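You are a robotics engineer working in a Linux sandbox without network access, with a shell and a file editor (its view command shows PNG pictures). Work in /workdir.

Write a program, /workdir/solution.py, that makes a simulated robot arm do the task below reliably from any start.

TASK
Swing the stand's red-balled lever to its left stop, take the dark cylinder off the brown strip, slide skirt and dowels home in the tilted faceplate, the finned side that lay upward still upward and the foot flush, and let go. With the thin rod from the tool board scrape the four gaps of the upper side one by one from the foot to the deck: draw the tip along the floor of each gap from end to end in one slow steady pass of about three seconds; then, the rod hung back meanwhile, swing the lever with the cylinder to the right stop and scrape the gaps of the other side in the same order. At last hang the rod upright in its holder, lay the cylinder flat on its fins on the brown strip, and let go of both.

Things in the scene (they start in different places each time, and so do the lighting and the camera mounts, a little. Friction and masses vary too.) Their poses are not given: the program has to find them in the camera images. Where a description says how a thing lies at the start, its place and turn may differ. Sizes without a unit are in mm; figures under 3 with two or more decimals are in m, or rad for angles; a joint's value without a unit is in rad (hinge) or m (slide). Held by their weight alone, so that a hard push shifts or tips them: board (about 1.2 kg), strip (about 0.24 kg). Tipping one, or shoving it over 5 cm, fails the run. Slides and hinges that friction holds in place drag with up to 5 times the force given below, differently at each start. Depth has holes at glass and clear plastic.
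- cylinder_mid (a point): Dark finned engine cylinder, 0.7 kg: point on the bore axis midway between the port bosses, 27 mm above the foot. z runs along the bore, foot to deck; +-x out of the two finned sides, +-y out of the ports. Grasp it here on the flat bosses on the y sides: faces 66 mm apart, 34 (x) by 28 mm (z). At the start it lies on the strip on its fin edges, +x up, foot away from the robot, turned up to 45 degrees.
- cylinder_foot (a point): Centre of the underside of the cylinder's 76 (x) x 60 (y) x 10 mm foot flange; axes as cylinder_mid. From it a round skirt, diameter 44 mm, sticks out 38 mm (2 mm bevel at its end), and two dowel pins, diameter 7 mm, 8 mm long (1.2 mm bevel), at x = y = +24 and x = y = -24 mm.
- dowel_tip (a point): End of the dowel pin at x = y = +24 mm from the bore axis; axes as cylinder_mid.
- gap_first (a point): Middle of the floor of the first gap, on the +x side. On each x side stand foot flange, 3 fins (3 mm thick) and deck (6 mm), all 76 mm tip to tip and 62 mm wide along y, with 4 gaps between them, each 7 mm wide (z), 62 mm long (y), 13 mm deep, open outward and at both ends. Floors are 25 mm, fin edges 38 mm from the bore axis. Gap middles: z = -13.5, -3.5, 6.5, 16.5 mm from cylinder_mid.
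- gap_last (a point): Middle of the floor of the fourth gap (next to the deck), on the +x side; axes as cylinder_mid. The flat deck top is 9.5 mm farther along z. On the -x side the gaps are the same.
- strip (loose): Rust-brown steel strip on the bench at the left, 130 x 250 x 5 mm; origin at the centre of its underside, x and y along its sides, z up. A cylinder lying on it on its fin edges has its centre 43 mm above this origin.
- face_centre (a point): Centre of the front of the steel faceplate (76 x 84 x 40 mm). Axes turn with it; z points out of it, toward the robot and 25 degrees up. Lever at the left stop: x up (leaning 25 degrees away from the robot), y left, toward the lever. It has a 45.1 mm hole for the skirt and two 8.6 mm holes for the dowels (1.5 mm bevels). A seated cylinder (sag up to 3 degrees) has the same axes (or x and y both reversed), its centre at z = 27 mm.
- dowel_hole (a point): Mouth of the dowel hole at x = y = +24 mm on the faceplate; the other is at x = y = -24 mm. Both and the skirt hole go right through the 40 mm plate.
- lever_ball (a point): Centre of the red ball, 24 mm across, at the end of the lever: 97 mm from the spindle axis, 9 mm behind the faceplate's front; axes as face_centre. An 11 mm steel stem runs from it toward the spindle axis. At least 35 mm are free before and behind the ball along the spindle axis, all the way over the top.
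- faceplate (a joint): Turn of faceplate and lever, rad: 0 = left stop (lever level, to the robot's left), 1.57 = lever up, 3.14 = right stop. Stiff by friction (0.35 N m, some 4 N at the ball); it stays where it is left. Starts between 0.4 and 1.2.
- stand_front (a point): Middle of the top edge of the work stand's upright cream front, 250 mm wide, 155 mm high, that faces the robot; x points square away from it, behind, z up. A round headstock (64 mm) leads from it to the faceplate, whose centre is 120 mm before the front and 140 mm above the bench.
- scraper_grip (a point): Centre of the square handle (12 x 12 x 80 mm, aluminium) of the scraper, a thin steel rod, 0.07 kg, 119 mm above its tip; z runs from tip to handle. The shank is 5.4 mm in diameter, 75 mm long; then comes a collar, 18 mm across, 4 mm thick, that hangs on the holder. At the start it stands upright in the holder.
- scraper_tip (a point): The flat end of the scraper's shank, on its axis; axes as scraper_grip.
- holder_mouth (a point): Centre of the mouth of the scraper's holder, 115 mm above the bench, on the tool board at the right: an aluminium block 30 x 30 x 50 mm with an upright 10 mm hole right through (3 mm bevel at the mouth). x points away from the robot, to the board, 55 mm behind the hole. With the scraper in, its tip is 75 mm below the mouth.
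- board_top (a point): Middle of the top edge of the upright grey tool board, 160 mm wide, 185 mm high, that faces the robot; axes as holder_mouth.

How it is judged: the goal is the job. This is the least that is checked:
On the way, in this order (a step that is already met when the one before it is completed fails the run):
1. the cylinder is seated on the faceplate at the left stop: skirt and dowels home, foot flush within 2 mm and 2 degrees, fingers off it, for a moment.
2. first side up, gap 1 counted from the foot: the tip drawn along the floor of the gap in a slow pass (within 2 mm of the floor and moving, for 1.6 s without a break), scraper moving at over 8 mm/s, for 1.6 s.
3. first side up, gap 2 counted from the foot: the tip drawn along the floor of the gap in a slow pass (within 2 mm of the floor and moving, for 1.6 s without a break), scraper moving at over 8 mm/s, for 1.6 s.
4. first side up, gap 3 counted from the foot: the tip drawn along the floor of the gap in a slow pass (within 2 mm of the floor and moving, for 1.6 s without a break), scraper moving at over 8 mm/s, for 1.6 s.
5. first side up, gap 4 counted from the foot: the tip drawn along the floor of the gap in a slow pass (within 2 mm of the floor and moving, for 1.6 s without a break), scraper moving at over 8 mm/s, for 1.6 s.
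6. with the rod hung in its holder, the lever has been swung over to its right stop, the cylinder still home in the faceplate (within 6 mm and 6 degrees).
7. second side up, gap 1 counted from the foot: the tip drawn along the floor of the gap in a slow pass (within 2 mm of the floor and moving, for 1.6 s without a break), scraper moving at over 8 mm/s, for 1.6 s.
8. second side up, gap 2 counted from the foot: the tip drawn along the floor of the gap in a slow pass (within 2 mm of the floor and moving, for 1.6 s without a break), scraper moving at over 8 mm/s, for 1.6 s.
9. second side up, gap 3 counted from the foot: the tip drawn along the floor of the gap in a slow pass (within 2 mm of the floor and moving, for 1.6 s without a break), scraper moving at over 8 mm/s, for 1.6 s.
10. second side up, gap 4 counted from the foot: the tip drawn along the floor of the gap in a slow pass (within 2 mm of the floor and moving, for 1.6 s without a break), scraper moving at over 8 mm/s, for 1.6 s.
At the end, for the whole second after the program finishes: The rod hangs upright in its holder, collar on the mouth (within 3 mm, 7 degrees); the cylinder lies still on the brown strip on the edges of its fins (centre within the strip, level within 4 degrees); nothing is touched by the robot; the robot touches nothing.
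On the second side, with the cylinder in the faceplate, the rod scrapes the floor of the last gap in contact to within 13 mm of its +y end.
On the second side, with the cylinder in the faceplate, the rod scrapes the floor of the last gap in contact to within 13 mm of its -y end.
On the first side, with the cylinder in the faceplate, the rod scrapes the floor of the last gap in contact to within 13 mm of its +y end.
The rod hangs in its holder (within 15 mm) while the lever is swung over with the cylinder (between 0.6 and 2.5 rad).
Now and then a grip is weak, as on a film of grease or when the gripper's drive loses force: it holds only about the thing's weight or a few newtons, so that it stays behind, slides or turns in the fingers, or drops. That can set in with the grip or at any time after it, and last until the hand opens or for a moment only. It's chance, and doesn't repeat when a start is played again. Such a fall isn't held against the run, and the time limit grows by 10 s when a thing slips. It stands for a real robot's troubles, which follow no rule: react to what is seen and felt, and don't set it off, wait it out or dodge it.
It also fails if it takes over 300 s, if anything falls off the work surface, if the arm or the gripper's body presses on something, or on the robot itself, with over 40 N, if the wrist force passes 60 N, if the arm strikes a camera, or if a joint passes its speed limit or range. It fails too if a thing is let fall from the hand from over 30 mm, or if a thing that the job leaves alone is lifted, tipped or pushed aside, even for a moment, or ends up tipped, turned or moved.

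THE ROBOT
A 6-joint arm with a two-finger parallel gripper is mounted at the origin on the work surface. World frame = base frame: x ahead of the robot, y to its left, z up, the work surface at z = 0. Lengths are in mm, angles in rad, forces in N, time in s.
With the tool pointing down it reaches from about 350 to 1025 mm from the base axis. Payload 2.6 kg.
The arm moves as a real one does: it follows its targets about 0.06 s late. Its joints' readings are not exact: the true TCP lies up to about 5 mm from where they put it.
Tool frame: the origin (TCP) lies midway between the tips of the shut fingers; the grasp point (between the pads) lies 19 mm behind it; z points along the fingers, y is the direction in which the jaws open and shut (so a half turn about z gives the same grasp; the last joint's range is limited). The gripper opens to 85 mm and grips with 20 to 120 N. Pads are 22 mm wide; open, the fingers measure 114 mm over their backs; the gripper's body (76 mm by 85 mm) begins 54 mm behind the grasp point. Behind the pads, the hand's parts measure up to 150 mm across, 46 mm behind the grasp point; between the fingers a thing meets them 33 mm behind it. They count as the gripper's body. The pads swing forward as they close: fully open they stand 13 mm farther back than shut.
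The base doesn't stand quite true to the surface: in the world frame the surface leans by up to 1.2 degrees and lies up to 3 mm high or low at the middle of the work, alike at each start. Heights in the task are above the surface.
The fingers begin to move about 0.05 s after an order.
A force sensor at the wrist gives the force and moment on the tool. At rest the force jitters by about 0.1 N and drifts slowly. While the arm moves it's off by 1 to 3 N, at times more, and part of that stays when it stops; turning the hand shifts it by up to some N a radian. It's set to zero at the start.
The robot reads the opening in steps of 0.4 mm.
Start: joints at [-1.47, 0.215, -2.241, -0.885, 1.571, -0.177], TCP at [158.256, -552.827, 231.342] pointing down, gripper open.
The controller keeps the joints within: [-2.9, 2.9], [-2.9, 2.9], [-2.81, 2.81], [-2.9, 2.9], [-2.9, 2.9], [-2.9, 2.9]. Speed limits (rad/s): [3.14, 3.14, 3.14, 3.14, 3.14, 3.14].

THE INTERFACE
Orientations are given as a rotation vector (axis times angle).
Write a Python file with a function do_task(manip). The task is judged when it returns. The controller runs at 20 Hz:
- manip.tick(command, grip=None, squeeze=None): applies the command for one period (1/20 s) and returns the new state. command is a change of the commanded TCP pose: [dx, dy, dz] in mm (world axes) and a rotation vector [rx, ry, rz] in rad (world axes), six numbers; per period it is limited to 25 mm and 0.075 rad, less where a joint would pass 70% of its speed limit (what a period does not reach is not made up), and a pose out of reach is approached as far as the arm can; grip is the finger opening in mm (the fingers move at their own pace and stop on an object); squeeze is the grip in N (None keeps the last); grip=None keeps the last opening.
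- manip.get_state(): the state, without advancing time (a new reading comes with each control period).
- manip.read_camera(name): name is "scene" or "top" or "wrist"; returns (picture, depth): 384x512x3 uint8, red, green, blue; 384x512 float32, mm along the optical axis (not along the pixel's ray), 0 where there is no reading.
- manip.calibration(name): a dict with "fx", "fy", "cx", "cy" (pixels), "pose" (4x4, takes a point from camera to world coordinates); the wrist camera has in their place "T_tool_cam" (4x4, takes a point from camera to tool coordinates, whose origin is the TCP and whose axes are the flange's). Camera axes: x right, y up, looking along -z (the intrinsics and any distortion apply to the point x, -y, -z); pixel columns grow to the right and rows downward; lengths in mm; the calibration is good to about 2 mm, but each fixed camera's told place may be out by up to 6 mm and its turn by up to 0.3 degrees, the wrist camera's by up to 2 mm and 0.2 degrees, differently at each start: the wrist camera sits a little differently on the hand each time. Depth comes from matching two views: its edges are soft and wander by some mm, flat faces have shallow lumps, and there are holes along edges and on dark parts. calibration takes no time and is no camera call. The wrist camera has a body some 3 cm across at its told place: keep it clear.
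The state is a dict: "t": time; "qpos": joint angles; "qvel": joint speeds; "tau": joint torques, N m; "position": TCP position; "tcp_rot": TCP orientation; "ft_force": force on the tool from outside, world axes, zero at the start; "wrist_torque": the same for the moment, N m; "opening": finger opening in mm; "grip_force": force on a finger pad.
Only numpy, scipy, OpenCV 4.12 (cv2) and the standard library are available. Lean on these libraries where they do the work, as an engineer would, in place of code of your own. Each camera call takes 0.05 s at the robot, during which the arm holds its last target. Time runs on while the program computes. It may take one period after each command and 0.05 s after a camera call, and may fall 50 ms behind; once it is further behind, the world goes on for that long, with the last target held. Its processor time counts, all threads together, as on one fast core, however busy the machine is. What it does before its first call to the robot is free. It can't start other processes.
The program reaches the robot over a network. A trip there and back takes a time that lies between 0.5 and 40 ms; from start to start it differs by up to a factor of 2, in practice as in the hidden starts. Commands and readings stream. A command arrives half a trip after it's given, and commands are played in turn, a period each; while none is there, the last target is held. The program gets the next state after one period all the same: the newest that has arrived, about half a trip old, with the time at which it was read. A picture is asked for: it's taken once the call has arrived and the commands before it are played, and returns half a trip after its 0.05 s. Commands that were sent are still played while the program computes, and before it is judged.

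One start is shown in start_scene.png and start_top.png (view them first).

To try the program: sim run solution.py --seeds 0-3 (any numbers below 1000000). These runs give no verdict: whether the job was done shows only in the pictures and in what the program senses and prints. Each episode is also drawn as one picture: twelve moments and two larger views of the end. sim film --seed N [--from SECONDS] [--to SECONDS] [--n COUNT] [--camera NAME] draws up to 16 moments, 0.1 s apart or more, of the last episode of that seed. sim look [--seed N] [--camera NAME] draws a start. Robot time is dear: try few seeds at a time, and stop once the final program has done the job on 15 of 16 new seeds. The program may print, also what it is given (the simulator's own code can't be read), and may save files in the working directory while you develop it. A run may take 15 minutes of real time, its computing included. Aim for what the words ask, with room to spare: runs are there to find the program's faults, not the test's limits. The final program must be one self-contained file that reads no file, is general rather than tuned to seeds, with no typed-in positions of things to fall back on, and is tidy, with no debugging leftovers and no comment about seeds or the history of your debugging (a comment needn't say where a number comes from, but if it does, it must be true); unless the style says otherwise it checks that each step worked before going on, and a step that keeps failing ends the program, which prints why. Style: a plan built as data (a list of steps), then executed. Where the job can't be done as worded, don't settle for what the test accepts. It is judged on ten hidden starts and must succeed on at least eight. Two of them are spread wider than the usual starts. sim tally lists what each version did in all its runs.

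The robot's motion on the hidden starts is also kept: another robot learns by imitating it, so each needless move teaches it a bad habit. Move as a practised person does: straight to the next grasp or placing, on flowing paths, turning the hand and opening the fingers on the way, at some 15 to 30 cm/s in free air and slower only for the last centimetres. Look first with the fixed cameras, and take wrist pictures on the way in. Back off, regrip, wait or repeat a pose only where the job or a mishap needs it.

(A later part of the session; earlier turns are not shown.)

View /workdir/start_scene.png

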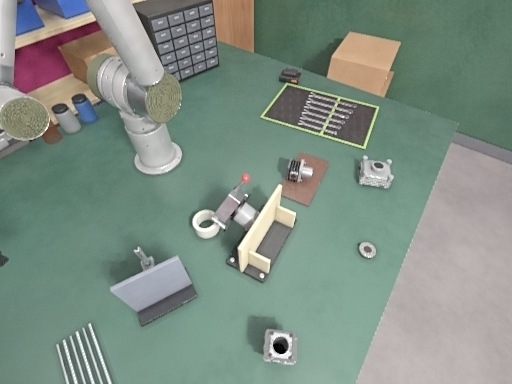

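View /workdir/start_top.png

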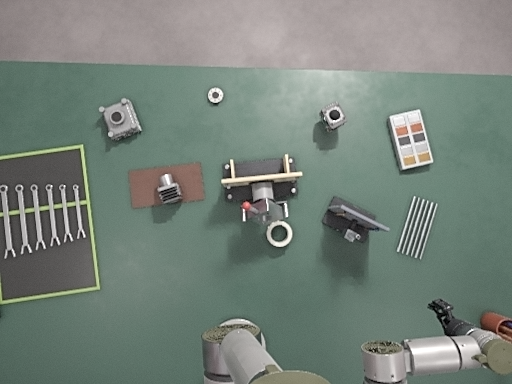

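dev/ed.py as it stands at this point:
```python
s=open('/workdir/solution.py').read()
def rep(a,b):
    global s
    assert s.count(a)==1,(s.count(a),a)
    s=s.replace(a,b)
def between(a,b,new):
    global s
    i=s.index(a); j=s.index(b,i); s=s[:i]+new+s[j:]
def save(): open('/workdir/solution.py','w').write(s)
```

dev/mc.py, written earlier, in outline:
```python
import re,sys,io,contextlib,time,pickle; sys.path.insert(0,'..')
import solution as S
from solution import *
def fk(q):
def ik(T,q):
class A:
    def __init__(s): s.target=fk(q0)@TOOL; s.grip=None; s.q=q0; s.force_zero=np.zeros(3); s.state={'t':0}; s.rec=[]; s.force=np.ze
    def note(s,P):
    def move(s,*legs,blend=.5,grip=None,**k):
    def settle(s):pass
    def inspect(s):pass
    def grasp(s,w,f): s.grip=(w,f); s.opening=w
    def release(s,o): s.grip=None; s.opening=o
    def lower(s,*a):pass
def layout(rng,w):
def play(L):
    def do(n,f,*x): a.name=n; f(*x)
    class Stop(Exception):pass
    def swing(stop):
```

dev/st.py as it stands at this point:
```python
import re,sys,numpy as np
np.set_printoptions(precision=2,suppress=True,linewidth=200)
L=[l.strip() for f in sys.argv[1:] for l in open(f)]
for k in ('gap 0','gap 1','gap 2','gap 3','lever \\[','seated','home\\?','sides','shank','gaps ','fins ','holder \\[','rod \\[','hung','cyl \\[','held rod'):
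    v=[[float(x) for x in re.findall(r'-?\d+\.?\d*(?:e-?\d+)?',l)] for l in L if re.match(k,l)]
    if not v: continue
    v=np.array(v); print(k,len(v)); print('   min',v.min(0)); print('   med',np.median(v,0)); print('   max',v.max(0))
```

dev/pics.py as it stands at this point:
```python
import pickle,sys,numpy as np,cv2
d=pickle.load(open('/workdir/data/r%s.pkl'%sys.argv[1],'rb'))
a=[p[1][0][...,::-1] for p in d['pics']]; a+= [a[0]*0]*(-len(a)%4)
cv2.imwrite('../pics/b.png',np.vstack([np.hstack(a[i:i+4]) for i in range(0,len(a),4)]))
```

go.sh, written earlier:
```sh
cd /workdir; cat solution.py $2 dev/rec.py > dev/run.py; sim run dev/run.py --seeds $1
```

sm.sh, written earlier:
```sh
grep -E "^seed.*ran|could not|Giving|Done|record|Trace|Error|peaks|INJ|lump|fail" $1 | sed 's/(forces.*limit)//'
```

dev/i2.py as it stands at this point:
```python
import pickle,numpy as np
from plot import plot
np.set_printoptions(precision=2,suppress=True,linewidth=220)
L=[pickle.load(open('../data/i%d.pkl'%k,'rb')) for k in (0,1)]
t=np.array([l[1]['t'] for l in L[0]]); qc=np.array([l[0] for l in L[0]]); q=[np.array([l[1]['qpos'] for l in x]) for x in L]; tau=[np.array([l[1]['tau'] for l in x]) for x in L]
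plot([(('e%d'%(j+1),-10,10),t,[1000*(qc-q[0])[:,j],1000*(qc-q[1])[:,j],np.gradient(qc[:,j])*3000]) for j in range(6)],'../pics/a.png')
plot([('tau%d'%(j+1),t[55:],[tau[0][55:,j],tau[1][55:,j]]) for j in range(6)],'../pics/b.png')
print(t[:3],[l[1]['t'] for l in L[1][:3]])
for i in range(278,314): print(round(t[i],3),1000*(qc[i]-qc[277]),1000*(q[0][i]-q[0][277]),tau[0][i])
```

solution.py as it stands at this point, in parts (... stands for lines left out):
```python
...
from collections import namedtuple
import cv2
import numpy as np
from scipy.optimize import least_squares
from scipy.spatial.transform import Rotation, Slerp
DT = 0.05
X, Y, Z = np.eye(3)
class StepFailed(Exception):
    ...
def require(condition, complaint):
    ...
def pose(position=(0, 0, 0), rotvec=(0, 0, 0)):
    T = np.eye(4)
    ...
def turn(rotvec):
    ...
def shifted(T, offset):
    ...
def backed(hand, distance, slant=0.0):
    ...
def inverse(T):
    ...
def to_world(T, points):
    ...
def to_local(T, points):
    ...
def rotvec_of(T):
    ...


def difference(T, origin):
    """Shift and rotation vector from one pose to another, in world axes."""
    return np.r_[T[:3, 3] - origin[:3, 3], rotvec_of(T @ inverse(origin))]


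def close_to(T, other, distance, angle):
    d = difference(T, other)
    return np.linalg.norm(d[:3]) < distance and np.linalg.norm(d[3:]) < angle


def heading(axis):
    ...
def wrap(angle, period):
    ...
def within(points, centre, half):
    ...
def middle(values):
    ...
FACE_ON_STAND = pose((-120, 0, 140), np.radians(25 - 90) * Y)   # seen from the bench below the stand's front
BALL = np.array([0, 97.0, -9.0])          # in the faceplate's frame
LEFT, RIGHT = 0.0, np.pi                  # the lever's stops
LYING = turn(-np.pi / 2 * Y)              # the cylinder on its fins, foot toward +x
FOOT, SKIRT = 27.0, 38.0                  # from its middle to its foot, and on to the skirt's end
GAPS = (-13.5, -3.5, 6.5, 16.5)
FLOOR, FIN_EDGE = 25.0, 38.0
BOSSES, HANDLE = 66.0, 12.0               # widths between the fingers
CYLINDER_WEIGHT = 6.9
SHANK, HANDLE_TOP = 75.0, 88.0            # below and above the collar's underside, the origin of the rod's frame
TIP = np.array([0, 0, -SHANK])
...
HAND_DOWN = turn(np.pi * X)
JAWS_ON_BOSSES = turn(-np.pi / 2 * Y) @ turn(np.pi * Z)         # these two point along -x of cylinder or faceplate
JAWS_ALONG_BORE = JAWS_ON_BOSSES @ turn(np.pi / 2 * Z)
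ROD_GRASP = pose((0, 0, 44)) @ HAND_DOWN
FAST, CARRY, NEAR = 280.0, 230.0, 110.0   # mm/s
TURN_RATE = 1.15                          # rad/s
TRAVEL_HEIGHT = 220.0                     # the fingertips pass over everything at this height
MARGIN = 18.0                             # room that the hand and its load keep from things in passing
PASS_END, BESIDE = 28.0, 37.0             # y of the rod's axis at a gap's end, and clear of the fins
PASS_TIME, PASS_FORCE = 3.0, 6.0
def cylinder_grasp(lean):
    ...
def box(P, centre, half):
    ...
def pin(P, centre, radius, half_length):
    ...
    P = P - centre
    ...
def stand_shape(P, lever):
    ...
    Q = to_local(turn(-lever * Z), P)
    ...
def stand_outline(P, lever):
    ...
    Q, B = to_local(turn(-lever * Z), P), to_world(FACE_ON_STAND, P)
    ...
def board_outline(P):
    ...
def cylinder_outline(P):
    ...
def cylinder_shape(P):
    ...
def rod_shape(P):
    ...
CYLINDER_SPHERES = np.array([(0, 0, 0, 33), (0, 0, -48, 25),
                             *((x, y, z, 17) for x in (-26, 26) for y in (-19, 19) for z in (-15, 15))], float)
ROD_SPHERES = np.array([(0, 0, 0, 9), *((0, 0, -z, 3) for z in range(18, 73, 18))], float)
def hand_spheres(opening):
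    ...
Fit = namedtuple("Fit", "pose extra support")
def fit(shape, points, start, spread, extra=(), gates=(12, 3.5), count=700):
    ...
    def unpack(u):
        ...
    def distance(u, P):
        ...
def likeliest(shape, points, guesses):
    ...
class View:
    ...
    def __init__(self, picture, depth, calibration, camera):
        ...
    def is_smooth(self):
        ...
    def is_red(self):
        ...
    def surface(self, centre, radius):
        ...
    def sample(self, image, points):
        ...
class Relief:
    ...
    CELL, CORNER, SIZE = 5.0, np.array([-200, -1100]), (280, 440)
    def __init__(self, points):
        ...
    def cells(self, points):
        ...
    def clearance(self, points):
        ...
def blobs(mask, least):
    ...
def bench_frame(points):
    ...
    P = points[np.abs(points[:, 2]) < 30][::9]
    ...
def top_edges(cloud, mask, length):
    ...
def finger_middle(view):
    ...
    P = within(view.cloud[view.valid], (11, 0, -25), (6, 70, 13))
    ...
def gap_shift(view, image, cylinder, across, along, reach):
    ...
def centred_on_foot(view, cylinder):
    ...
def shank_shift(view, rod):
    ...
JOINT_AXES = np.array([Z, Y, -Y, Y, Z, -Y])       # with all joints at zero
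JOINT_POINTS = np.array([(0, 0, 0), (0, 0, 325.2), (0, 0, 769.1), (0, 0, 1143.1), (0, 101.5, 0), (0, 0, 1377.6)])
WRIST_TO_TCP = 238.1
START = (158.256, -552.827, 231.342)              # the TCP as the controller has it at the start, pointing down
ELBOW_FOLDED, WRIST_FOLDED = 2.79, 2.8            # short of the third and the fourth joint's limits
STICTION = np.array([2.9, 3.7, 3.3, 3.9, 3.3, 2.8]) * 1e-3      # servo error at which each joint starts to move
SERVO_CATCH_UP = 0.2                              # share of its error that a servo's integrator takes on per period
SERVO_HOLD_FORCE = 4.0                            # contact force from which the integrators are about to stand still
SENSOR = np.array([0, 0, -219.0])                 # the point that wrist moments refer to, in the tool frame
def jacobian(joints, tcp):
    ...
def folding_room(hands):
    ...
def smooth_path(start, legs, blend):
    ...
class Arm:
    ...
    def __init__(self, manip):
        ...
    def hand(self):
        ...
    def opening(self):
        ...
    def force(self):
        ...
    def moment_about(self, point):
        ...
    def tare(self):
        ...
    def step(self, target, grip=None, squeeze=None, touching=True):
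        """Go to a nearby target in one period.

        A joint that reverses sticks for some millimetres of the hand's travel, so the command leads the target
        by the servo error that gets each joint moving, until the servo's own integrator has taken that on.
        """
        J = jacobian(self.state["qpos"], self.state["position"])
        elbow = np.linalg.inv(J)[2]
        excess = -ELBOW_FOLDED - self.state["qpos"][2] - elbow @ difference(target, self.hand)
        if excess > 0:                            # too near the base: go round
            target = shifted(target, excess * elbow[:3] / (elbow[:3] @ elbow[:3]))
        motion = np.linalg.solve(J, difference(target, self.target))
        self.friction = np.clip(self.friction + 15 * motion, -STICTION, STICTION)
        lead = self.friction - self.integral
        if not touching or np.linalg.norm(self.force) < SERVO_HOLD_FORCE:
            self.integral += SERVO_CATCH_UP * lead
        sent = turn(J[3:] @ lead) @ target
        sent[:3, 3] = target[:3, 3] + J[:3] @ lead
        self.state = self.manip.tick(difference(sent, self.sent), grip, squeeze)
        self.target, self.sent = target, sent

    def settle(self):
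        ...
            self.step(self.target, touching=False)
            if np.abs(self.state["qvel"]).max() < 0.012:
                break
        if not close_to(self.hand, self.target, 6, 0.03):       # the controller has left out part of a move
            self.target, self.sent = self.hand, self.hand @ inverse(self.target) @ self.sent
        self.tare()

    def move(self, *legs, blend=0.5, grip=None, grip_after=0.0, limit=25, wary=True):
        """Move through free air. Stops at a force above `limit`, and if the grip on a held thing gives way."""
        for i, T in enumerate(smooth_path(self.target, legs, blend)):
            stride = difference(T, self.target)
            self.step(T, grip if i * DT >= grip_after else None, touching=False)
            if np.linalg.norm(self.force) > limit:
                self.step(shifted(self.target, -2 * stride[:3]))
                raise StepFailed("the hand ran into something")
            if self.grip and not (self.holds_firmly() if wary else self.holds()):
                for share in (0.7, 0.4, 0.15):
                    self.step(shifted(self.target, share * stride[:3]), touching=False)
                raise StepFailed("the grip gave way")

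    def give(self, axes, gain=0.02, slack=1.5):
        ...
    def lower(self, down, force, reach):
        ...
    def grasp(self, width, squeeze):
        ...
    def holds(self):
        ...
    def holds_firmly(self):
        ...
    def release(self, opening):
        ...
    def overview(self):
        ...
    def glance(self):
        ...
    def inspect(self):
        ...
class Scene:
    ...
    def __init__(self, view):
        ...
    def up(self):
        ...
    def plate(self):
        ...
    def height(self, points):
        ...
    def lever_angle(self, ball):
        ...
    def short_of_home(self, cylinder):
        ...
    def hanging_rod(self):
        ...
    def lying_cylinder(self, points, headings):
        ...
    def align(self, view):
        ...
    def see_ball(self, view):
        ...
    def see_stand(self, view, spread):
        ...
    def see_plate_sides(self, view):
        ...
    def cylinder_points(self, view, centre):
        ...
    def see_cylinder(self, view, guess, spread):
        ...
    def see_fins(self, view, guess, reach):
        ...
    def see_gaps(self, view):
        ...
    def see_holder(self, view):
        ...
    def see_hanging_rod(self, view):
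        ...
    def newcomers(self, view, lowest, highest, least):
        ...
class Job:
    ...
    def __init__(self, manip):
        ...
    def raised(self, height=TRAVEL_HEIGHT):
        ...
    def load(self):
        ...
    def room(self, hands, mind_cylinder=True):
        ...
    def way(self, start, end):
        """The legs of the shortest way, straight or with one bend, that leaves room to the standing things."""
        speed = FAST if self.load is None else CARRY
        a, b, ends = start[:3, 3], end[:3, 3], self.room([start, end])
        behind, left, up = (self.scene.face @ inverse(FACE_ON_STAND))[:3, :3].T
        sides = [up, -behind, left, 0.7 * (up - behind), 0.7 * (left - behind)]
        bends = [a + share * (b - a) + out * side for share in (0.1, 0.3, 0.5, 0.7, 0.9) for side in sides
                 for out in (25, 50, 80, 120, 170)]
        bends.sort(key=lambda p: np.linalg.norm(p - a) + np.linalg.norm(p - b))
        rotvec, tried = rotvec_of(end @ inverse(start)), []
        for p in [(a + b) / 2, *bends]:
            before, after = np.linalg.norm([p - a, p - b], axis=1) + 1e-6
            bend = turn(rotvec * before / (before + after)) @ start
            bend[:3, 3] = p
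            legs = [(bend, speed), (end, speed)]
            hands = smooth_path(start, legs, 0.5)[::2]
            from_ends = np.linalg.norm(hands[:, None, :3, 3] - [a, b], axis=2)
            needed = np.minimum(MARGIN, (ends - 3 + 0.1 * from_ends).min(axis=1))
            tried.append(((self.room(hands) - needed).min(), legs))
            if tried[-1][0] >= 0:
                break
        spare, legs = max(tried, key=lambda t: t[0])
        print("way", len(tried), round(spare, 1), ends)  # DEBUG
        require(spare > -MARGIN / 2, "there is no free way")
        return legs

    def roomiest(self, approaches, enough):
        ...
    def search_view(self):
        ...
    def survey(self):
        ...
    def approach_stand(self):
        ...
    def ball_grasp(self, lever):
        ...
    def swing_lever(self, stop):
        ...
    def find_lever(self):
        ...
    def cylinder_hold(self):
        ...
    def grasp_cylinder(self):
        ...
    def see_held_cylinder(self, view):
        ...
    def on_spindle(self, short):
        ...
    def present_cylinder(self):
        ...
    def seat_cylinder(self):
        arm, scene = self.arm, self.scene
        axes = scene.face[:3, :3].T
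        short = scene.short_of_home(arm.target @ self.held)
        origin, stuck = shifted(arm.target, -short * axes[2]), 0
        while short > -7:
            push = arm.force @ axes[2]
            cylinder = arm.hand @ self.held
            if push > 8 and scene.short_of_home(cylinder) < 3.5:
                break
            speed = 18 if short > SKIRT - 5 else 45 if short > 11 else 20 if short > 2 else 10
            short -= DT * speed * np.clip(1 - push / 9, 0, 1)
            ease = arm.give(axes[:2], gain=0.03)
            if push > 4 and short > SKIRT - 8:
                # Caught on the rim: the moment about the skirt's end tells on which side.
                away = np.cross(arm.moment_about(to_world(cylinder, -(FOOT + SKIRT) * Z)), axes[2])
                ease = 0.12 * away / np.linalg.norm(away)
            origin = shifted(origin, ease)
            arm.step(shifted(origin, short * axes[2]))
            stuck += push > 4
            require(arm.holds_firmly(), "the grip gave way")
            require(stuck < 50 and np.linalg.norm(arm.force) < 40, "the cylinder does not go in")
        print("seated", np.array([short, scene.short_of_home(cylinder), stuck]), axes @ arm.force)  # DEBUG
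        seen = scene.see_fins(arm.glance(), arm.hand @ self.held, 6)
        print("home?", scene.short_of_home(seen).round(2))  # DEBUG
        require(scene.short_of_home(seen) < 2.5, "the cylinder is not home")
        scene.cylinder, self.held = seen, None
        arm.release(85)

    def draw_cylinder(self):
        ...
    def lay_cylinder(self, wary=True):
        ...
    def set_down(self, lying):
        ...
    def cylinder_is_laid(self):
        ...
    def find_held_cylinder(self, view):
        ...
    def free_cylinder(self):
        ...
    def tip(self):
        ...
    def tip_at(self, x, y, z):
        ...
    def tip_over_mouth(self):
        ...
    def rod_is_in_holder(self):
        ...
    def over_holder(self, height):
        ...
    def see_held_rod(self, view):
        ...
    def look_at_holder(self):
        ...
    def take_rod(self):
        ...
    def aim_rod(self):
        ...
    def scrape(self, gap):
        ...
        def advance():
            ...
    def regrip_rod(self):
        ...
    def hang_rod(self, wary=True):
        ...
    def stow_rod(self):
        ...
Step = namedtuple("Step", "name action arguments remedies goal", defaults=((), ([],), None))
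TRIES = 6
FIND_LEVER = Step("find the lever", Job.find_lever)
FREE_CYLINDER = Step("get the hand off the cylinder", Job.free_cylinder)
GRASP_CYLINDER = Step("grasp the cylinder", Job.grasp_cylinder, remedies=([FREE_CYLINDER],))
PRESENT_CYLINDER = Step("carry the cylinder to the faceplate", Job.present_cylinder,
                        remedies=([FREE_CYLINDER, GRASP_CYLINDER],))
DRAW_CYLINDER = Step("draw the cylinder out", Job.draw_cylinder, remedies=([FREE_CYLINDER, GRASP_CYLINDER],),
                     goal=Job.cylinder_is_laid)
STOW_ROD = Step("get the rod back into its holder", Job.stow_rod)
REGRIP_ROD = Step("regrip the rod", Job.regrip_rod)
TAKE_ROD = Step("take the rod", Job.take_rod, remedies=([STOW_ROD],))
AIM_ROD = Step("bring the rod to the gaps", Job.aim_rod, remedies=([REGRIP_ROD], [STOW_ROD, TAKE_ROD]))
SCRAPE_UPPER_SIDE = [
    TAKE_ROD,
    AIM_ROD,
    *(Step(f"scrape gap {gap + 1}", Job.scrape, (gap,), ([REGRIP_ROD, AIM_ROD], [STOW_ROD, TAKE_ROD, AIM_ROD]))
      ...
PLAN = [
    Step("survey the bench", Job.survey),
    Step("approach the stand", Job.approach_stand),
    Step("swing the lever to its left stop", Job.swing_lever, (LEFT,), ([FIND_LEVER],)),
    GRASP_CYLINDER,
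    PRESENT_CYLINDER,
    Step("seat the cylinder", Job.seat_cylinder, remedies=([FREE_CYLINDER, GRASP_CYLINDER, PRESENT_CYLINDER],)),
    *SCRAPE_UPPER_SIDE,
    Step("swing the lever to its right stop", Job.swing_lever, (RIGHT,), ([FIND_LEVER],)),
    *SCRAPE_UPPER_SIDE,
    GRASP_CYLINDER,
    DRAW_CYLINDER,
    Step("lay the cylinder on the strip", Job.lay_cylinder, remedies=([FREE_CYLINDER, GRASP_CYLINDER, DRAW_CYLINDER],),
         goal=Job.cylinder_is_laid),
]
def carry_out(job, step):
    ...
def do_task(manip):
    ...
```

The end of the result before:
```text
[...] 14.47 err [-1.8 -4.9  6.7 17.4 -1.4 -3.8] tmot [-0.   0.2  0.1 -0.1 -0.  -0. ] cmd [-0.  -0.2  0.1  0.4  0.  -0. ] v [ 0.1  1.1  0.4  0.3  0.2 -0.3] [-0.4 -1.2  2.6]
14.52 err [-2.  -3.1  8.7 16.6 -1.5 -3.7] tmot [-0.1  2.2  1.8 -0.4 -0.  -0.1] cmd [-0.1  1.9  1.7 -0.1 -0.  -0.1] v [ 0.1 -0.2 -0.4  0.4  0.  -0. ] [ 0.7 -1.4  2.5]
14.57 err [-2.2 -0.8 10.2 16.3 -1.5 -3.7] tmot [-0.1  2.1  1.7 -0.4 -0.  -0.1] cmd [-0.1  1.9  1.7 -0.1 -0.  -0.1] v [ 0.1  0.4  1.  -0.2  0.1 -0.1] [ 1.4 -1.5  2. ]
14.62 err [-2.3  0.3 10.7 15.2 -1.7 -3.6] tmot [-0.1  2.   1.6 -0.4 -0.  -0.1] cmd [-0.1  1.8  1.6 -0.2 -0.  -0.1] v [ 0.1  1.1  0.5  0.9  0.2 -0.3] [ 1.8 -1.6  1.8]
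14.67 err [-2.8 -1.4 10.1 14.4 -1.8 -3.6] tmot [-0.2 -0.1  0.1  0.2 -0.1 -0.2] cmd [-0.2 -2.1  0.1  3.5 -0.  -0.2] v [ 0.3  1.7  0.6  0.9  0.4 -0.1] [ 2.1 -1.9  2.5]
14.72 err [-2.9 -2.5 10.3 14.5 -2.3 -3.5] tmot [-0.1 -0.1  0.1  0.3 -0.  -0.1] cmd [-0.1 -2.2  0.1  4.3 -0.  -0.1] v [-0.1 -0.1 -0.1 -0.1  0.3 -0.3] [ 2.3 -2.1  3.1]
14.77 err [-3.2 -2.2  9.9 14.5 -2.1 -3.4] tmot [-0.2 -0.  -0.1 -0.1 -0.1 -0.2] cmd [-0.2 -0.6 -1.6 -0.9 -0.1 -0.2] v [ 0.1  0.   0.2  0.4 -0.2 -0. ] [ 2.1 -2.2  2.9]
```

```bash
cd /workdir/dev && python3 - <<'E'
from ed import *
rep('''        sent = turn(J[3:] @ lead) @ target
        sent[:3, 3] = target[:3, 3] + J[:3] @ lead
        self.state = self.manip.tick(difference(sent, self.sent), grip, squeeze)
        self.target, self.sent = target, sent
''','''        command = difference(displaced(target, J @ lead), self.sent)
        # The controller drops what exceeds its speed limits, so any excess is kept for the next period.
        command /= max(1, np.linalg.norm(command[:3]) / 23, np.linalg.norm(command[3:]) / 0.07,
                       np.abs(np.linalg.solve(J, command)).max() / 0.085)
        self.state = self.manip.tick(command, grip, squeeze)
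        self.target, self.sent = target, displaced(self.sent, command)
''')
rep('''def close_to(''','''def displaced(T, change):
    """T after a shift and a turn about its own origin, given as by `difference`."""
    moved = turn(change[3:]) @ T
    moved[:3, 3] = T[:3, 3] + change[:3]
    return moved


def close_to(''')
rep('''            bend = turn(rotvec * before / (before + after)) @ start
            bend[:3, 3] = p
''','''            bend = displaced(start, np.r_[p - a, rotvec * before / (before + after)])
''')
rep("ease = 0.12 * away","ease = 0.18 * away")
save()
E
cat > t11.py <<'E'
from mc import *
rng=np.random.default_rng(7); R={}
for n in range(60):
    L=layout(rng,1.2)
    try:
        with contextlib.redirect_stdout(io.StringIO()): rec=play(L)
    except StepFailed: continue
    for name,r,Q,t,P in rec:
        if 'arc' in name or name=='scrape': continue
        v=np.abs(np.diff(Q,axis=0)).max(axis=1)/2
        R.setdefault(name,[]).append((v.max(),np.maximum(v-.085,0).sum()*2))
for k,v in R.items(): v=np.array(v); print(k,'max %.3f  n>0.085: %d lag %.3f'%(v[:,0].max(),(v[:,0]>.085).sum(),v[:,1].max()))
E
python3 t11.py
```

```text
approach max 0.046  n>0.085: 0 lag 0.000
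left max 0.072  n>0.085: 0 lag 0.000
grasp max 0.133  n>0.085: 6 lag 0.310
present max 0.190  n>0.085: 8 lag 0.610
take1 max 0.048  n>0.085: 0 lag 0.000
aim1 max 0.049  n>0.085: 0 lag 0.000
hang1 max 0.041  n>0.085: 0 lag 0.000
right max 0.054  n>0.085: 0 lag 0.000
take2 max 0.058  n>0.085: 0 lag 0.000
aim2 max 0.049  n>0.085: 0 lag 0.000
hang2 max 0.041  n>0.085: 0 lag 0.000
regrasp max 0.058  n>0.085: 0 lag 0.000
lay max 0.135  n>0.085: 6 lag 0.273
```

```bash
cd /workdir/dev && python3 - <<'E'
from ed import *
rep('''        for i, T in enumerate(smooth_path(self.target, legs, blend)):
''','''        for i, T in enumerate(self.paced(smooth_path(self.target, legs, blend))):
''')
rep('''    def move(self''','''    def paced(self, path):
        """The poses of a path, with smaller strides where a joint would have to hurry."""
        progress = 0.0
        while progress < len(path) - 1:
            i = int(progress)
            stride = difference(path[i + 1], path[i])
            yield displaced(path[i], (progress - i) * stride)
            motion = np.linalg.solve(jacobian(self.state["qpos"], self.state["position"]), stride)
            progress += 1 / max(1, np.abs(motion).max() / 0.07)
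        yield path[-1]

    def move(self''')
rep(".max() / 0.085)",".max() / 0.09)")
save()
E
bash go.sh 512,563,570,520 > out.txt 2>&1; bash sm.sh out.txt; grep -E "^seed.*ran|hold |seated|home|hung|lever \[" out.txt; python3 st.py out.txt
```

```text
seed 512: ran (93.64 s, 1.55 s of it while the program computed)
  peaks : {'wrist_N': 24.78, 'joint_speed': 0.53}
    Done after 92.1 s.
    record 81882 peak 27 at 53.6 q3min -2.57 q6 -0.18 1.97
seed 563: ran (99.54 s, 1.42 s of it while the program computed)
  peaks : {'wrist_N': 27.17, 'joint_speed': 0.49}
    Done after 98.1 s.
    record 65334 peak 28 at 7.5 q3min -2.64 q6 -0.18 1.76
seed 570: ran (101.72 s, 1.8 s of it while the program computed)
  peaks : {'wrist_N': 22.16, 'joint_speed': 0.5}
    60.6 s, could not take the rod: the fingers have no firm hold
    Done after 100.2 s.
    record 70588 peak 24 at 7.4 q3min -2.69 q6 -0.18 1.90
seed 520: ran (96.22 s, 2.13 s of it while the program computed)
  peaks : {'wrist_N': 27.85, 'joint_speed': 0.37}
    22.8 s, could not bring the rod to the gaps: the grip gave way
    Done after 94.8 s.
    record 98137 peak 30 at 54.9 q3min -2.58 q6 -0.22 1.62
seed 512: ran (93.64 s, 1.55 s of it while the program computed)
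    lever [-6.7  16.02  8.24 -0.12]
    hold -5.0 0 14.5
    seated [-0.3  0.8  1. ] [ 5.47 -0.11 13.8 ]
    home? 0.7
    hung [ 0.57  1.41  1.67  0.2  -0.05  0.18] [0.05 0.43 0.49]
    lever [ -7.56  18.87   8.87 179.8 ]
    hung [-0.05 -0.23  1.44  0.31 -0.05 -0.03] [ 0.1  -0.3   0.03]
    hold 0.0 0 17.7
seed 563: ran (99.54 s, 1.42 s of it while the program computed)
    lever [-6.47 20.43  9.    0.14]
    hold -5.0 0 17.3
    seated [-1.06  0.22  1.  ] [ 6.83  0.24 16.68]
    home? 0.34
    hung [ 0.17 -0.27  1.79 -0.09 -0.03  0.02] [-0.53  0.06  0.32]
    lever [ -7.62  16.33  10.43 179.27]
    hung [-0.16 -0.08  1.74 -0.22 -0.    0.01] [ 0.05 -0.08 -0.28]
    hold 0.0 0 17.2
seed 570: ran (101.72 s, 1.8 s of it while the program computed)
    lever [-4.72 12.88  7.22  0.45]
    hold 0.0 0 43.7
    seated [-0.99  0.34  1.  ] [ 1.26 -0.38  8.23]
    home? 0.23
    hung [-0.01  0.92  1.66 -0.4   0.04  0.21] [-0.3  -0.08 -0.09]
    lever [ -7.05  14.82   8.06 181.02]
    hung [-0.05  0.6   2.06  1.79 -0.26 -0.11] [ 0.35 -0.32 -0.59]
    hung [ 0.41  0.57  1.27 -0.08 -0.    0.07] [-0.04  0.14  0.39]
    hold 0.0 0 16.8
seed 520: ran (96.22 s, 2.13 s of it while the program computed)
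    lever [-7.41 19.2  13.3   0.17]
    hold 0.0 0 96.7
    seated [-1.17  0.02  1.  ] [2.33 0.21 9.55]
    home? -0.06
    hung [-0.57 -0.48  1.89  0.88 -0.07  0.01] [-0.61  0.16  0.11]
    lever [-11.52  22.78  13.86 179.72]
    hung [-0.03 -1.35  1.59 -0.54  0.02  0.  ] [ 0.3  -0.24 -0.14]
    hold 0.0 0 16.8
gap 0 8
   min [  0.    23.02  27.67  -0.79  22.91 -30.47  -0.85   5.79   1.48   0.32   0.8    6.9 ]
   med [  0.    24.32  27.84  -0.6   24.09 -29.63  -0.33   6.26   1.74   0.78   3.9    8.1 ]
   max [  0.    24.97  27.94  -0.38  24.63 -27.97   0.22   7.64   2.18   1.84   5.8   13.1 ]
gap 1 8
   min [  1.    23.95 -28.24  -0.67  23.5   28.08  -0.59   5.44  -2.38   1.29   1.1    6.3 ]
   med [  1.    24.38 -27.95  -0.52  24.27  28.46  -0.43   6.61  -1.54   1.83   5.1    8.6 ]
   max [  1.    25.1  -27.78  -0.43  24.35  29.46   0.51   7.75  -0.93   2.25   5.5   12.4 ]
gap 2 8
   min [  2.    23.75  27.66  -0.5   23.97 -30.81  -0.65   5.79   1.14   1.45   2.8    6.4 ]
   med [  2.    24.44  27.84  -0.45  24.36 -28.71   0.07   5.95   1.79   2.47   4.95   7.05]
   max [  2.    25.39  28.12  -0.27  24.65 -27.92   0.61   8.     2.46   3.54   5.8   11.9 ]
gap 3 8
   min [  3.    24.1  -28.25  -0.59  23.94  27.81  -0.4    5.04  -1.93   1.68   1.4    5.8 ]
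   med [  3.    24.7  -27.98  -0.38  24.17  29.     0.55   6.2   -1.61   2.48   4.5    8.15]
   max [  3.    25.28 -27.79  -0.25  24.55  29.32   0.88   6.9   -0.99   2.82   5.6   12.4 ]
lever \[ 8
   min [-11.52  12.88   7.22  -0.12]
   med [-7.23 17.6   8.93 89.86]
   max [ -4.72  22.78  13.86 181.02]
seated 4
   min [-1.17  0.02  1.    1.26 -0.38  8.23]
   med [-1.02  0.28  1.    3.9   0.05 11.68]
   max [-0.3   0.8   1.    6.83  0.24 16.68]
home\? 4
   min [-0.06]
   med [0.29]
   max [0.7]
sides 4
   min [0.33]
   med [0.65]
   max [0.84]
shank 8
   min [0.2]
   med [0.3]
   max [0.7]
gaps  8
   min [-0.4   0.68  0.  ]
   med [-0.1   0.82  0.  ]
   max [0.2  0.88 0.  ]
fins  16
   min [-0.7   0.6  -2.13  0.06 -0.59 -0.4  -2.72 -0.98]
   med [ 1.3   0.83 -1.37  1.44  0.71  0.07 -0.62 -0.1 ]
   max [2.2  0.91 0.17 2.69 1.79 0.52 0.23 0.7 ]
holder \[ 17
   min [-1.03 -7.48 -0.8  26.52 27.22]
   med [-0.06 -0.22  0.2  27.63 28.07]
   max [ 1.05  1.26  2.2  29.08 28.93]
rod \[ 9
   min [ -2.04  -1.05   0.   -47.9  235.  ]
   med [ -1.54  -0.14   0.    -3.4  412.  ]
   max [  0.13   1.69   0.     6.4  453.  ]
hung 9
   min [-0.57 -1.35  1.27 -0.54 -0.26 -0.11 -0.61 -0.32 -0.59]
   med [-0.03 -0.08  1.67 -0.08 -0.03  0.01  0.05 -0.08  0.03]
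   max [0.57 1.41 2.06 1.79 0.04 0.21 0.35 0.43 0.49]
cyl \[ 16
   min [  -2.31   -5.66   -1.46   -2.21   -1.14   -0.16 5648.  ]
   med [   -0.35     0.38    -0.16    -0.08     0.21     0.04 12497.  ]
   max [    0.82     0.87     7.88     2.13     0.63     0.69 19047.  ]
held rod 59
   min [ -1.97  -0.7  -11.87  -1.3  315.   315.  ]
   med [  0.06   0.     0.04  -0.1  343.   347.  ]
   max [  0.87  -0.     2.05   1.8  501.   977.  ]
```

```bash
cd /workdir/dev && echo 0 > count && echo '[["scrape",1,2.2,3,1.2,1],["scrape",2,1.5,3,1.2,1],["aim_rod",1,1.6,2,0.8,1],["present_cylinder",1,0.75,8,12,1],["seat_cylinder",1,0.7,4,4,1]]' > faults.json && bash go.sh 20-24 dev/fault.py > out.txt 2>&1; bash sm.sh out.txt; grep -A14 INJECT out.txt | cut -c1-150
```

```bash
cd /workdir && mkdir -p data/look2 && for s in $(seq 600 759); do f=$(sim look --seed $s --camera top | awk '{print $2}'); mv $f data/look2/$s.png; done; python3 - <<'E'
import cv2,glob,numpy as np
R=[]
for f in sorted(glob.glob('data/look2/*.png')):
    im=cv2.imread(f); b,g,r=im.astype(float).transpose(2,0,1)
    m=((r>1.08*g)&(r>1.1*b)&(r<1.6*g)&(g<1.2*b)).astype(np.uint8); m[:130]=0; m[290:]=0; m[:,:85]=0; m[:,250:]=0
    n,l,st,_=cv2.connectedComponentsWithStats(m); S=(l==1+st[1:,4].argmax())
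    box=cv2.boxPoints(cv2.minAreaRect(np.argwhere(S)[:,::-1].astype(np.float32))); M=np.zeros_like(m); cv2.fillPoly(M,[box.astype(np.int32)],1)
    hole=cv2.morphologyEx((M>0).astype(np.uint8)&(1-m),cv2.MORPH_OPEN,np.ones((7,7))); 
    c=np.argwhere(hole).mean(0) if hole.any() else np.argwhere(S).mean(0)
    cr=((r>1.1*b)&(g>1.08*b)&(r<1.15*g)&(r>g)&(g>150)).astype(np.uint8); cr[:85]=0; cr[200:]=0; cr[:,:140]=0; cr[:,330:]=0
    n,l,st,ce=cv2.connectedComponentsWithStats(cr); k=ce[1+st[1:,4].argmax()][::-1]
    R.append((np.hypot(*(c-(k+(38,-25)))),f,im))
R.sort(key=lambda x:x[0]); ims=[]
for d,f,im in R[:24]:
    im=cv2.resize(im[100:260,110:300],None,fx=1.7,fy=1.7); cv2.putText(im,f[-7:-4],(2,260),0,0.7,(0,255,255),2); ims.append(im)
cv2.imwrite('pics/a.png',np.vstack([np.hstack(ims[i*6:i*6+6]) for i in range(4)]))
E
```

View /workdir/pics/a.png

```text
seed 20: ran (26.25 s, 0.67 s of it while the program computed)
  peaks : {'wrist_N': 31.85, 'joint_speed': 0.37}
    INJECT aim_rod 1.6 23.11
    23.4 s, could not bring the rod to the gaps: the grip gave way
    Done after 24.9 s.
    record 61593 peak 32 at 7.0 q3min -2.56 q6 -0.26 1.57
seed 21: ran (36.02 s, 0.88 s of it while the program computed)
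  peaks : {'wrist_N': 32.12, 'joint_speed': 0.38}
    INJECT scrape 2.2 26.82
    27.0 s, could not scrape gap 1: the grip gave way
    Done after 34.6 s.
    record 67640 peak 32 at 7.5 q3min -2.48 q6 -0.35 1.48
  peaks : {'wrist_N': 0.0, 'joint_speed': 0.0}
    Traceback (most recent call last):
    ValueError: invalid literal for int() with base 10: ''
seed 23: ran (40.33 s, 0.81 s of it while the program computed)
  peaks : {'wrist_N': 20.7, 'joint_speed': 0.45}
    INJECT scrape 1.5 31.31
    31.4 s, could not scrape gap 2: the grip gave way
    Done after 39.0 s.
    record 87075 peak 22 at 7.9 q3min -2.61 q6 -0.18 1.79
seed 24: ran (22.91 s, 0.71 s of it while the program computed)
  peaks : {'wrist_N': 30.57, 'joint_speed': 0.44}
    INJECT present_cylinder 0.75 12.99
    13.2 s, could not carry the cylinder to the faceplate: the grip gave way
    lump 2772 [431.24 221.59  68.21] 1513 [416.52 215.6   42.47] 27.97029309804978
    Done after 21.6 s.
    record 96872 peak 30 at 7.1 q3min -2.70 q6 -0.30 1.58
    INJECT aim_rod 1.6 23.11
    23.4 s, could not bring the rod to the gaps: the grip gave way
    23.4 regrip the rod
    held rod [1.03 0.   0.17] -0.8 331 333
    23.4 bring the rod to the gaps
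    held rod [ 0.28 -0.   -0.05] -0.3 357 358
    shank 0.4
    fins 0.6 0.89 [-1.23  1.91  0.27] [-0.1  -1.24 -0.75]
    gaps -0.1 0.82 0
    Done after 24.9 s.
    record 61593 peak 32 at 7.0 q3min -2.56 q6 -0.26 1.57
seed 21: ran (36.02 s, 0.88 s of it while the program computed)
  peaks (forces smoothed over 0.04 s; joint_speed as a share of its limit): {'wrist_N': 32.12, 'joint_speed': 0.38}
  printed:
    0.0 survey the bench
--
    INJECT scrape 2.2 26.82
    27.0 s, could not scrape gap 1: the grip gave way
    27.0 regrip the rod
    held rod [-0.57  0.    0.52] 0.7 328 328
    held rod [-0.19  0.    0.  ] 0.1 326 327
    28.0 bring the rod to the gaps
    held rod [-0.2   0.   -1.75] 0.5 294 295
    shank 0.4
    fins 3.7 0.87 [-1.96  0.82  2.7 ] [ 0.11 -2.02  1.24]
    gaps -0.1 0.75 0
    29.2 scrape gap 1
    gap 0 [20.62 27.86 -0.69] [ 19.84 -28.76   0.53] F [7.03 1.5  0.34] 1.4 12.6
    held rod [0.27 0.   0.  ] -0.3 313 313
    Done after 34.6 s.
    record 67640 peak 32 at 7.5 q3min -2.48 q6 -0.35 1.48
--
    INJECT scrape 1.5 31.31
    31.4 s, could not scrape gap 2: the grip gave way
    31.4 regrip the rod
    held rod [0.6  0.   0.29] -0.6 351 352
    held rod [1.22 0.   1.9 ] -1.2 371 371
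    32.4 bring the rod to the gaps
    held rod [-0.15  0.   -0.1 ] 0.2 372 374
    shank 0.0
    fins 1.7 0.89 [-1.39  2.05  1.14] [ 0.04 -1.53 -0.39]
    gaps -0.3 0.77 0
    33.8 scrape gap 2
    gap 1 [23.93 28.02 -0.62] [ 24.04 -30.11  -0.41] F [6.57 1.84 0.45] 5.3 7.4
    held rod [ 0.37  0.   -0.11] -0.6 366 366
    Done after 39.0 s.
    record 87075 peak 22 at 7.9 q3min -2.61 q6 -0.18 1.79
--
    INJECT present_cylinder 0.75 12.99
    13.2 s, could not carry the cylinder to the faceplate: the grip gave way
    13.2 get the hand off the cylinder
    lump 2772 [431.24 221.59  68.21] 1513 [416.52 215.6   42.47] 27.97029309804978
    14.7 grasp the cylinder
    way 1 24.0 [157.21  41.92]
    cyl [ 0.23 -0.23  0.94] [ 0.63  0.   -0.  ] 7421
    hold 0.0 0 66.8
    18.5 carry the cylinder to the faceplate
    way 35 1.2 [67.62  4.  ]
    cyl [-1.23  0.39  0.83] [ 0.06  0.61 -0.09] 17468
    stand [ 0.49  0.39 -1.6 ] [0.08] 29329
    sides 0.52
    Done after 21.6 s.
    record 96872 peak 30 at 7.1 q3min -2.70 q6 -0.30 1.58
```

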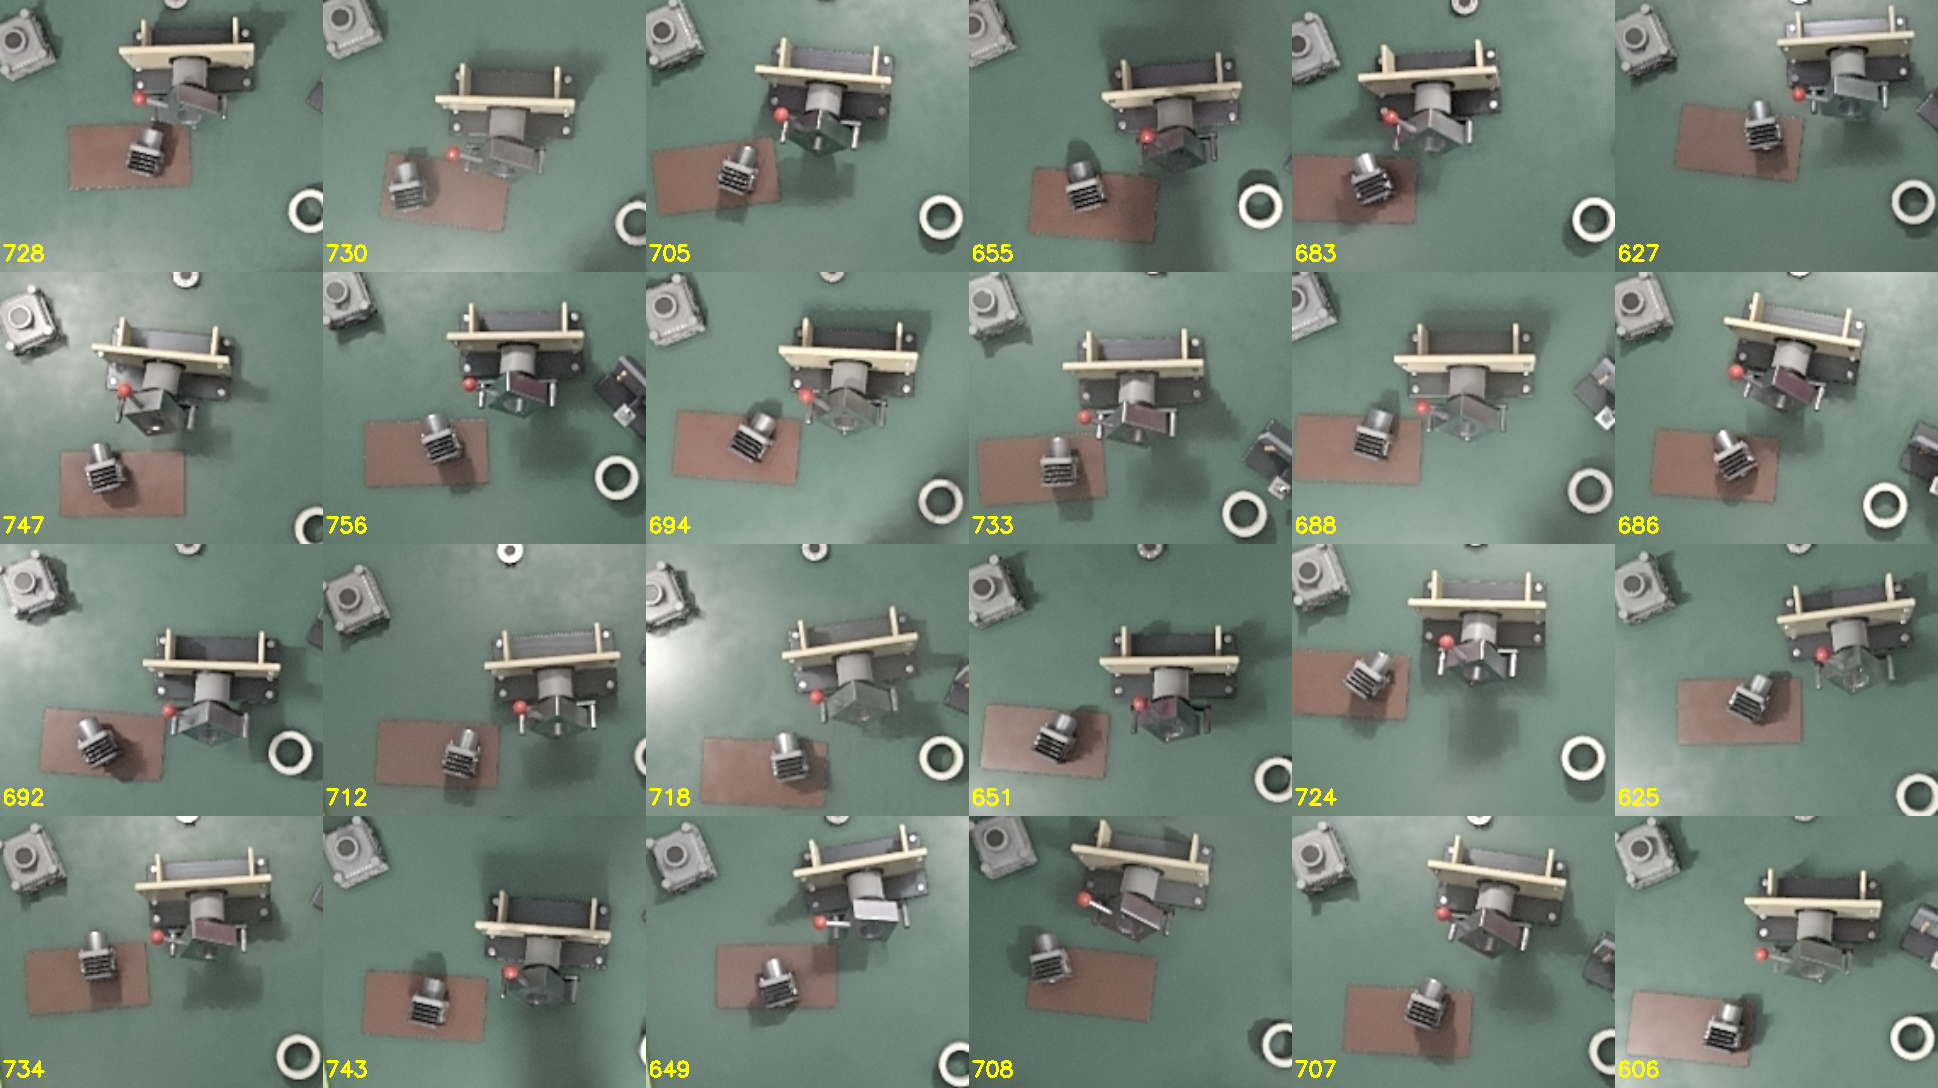

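```bash
cd /workdir/dev && awk '/^seed 21: /,/Done/' out.txt | tail -32; python3 pics.py 67640
```

View /workdir/pics/b.png

```text
    cyl [ 0.26  0.52 -0.36] [ 0.17  0.53 -0.02] 18031
    stand [ 0.03  0.33 -2.03] [-0.5] 28845
    sides 0.2
    15.0 seat the cylinder
    seated [-0.81  0.56  1.  ] [ 1.76  0.47 10.43]
    fins 1.0 0.65 [-0.13  3.01 -0.08] [ 0.07 -0.25  0.16]
    home? 0.4
    17.0 take the rod
    way 1 26.8 [47.58 45.06]
    holder [1.38 2.28] 0.2 [27.79 28.23]
    rod [-1.77 -0.36  0.  ] -47.3 273
    21.9 bring the rod to the gaps
    way 25 1.0 [35.29 15.49]
    held rod [ 0.98 -0.   -0.32] -0.2 352 353
    shank 0.3
    fins 2.6 0.87 [-1.34  1.05  1.9 ] [-0.03 -1.43  0.18]
    gaps -0.1 0.72 0
    24.6 scrape gap 1
    INJECT scrape 2.2 26.82
    27.0 s, could not scrape gap 1: the grip gave way
    27.0 regrip the rod
    held rod [-0.57  0.    0.52] 0.7 328 328
    held rod [-0.19  0.    0.  ] 0.1 326 327
    28.0 bring the rod to the gaps
    held rod [-0.2   0.   -1.75] 0.5 294 295
    shank 0.4
    fins 3.7 0.87 [-1.96  0.82  2.7 ] [ 0.11 -2.02  1.24]
    gaps -0.1 0.75 0
    29.2 scrape gap 1
    gap 0 [20.62 27.86 -0.69] [ 19.84 -28.76   0.53] F [7.03 1.5  0.34] 1.4 12.6
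    held rod [0.27 0.   0.  ] -0.3 313 313
    Done after 34.6 s.
```

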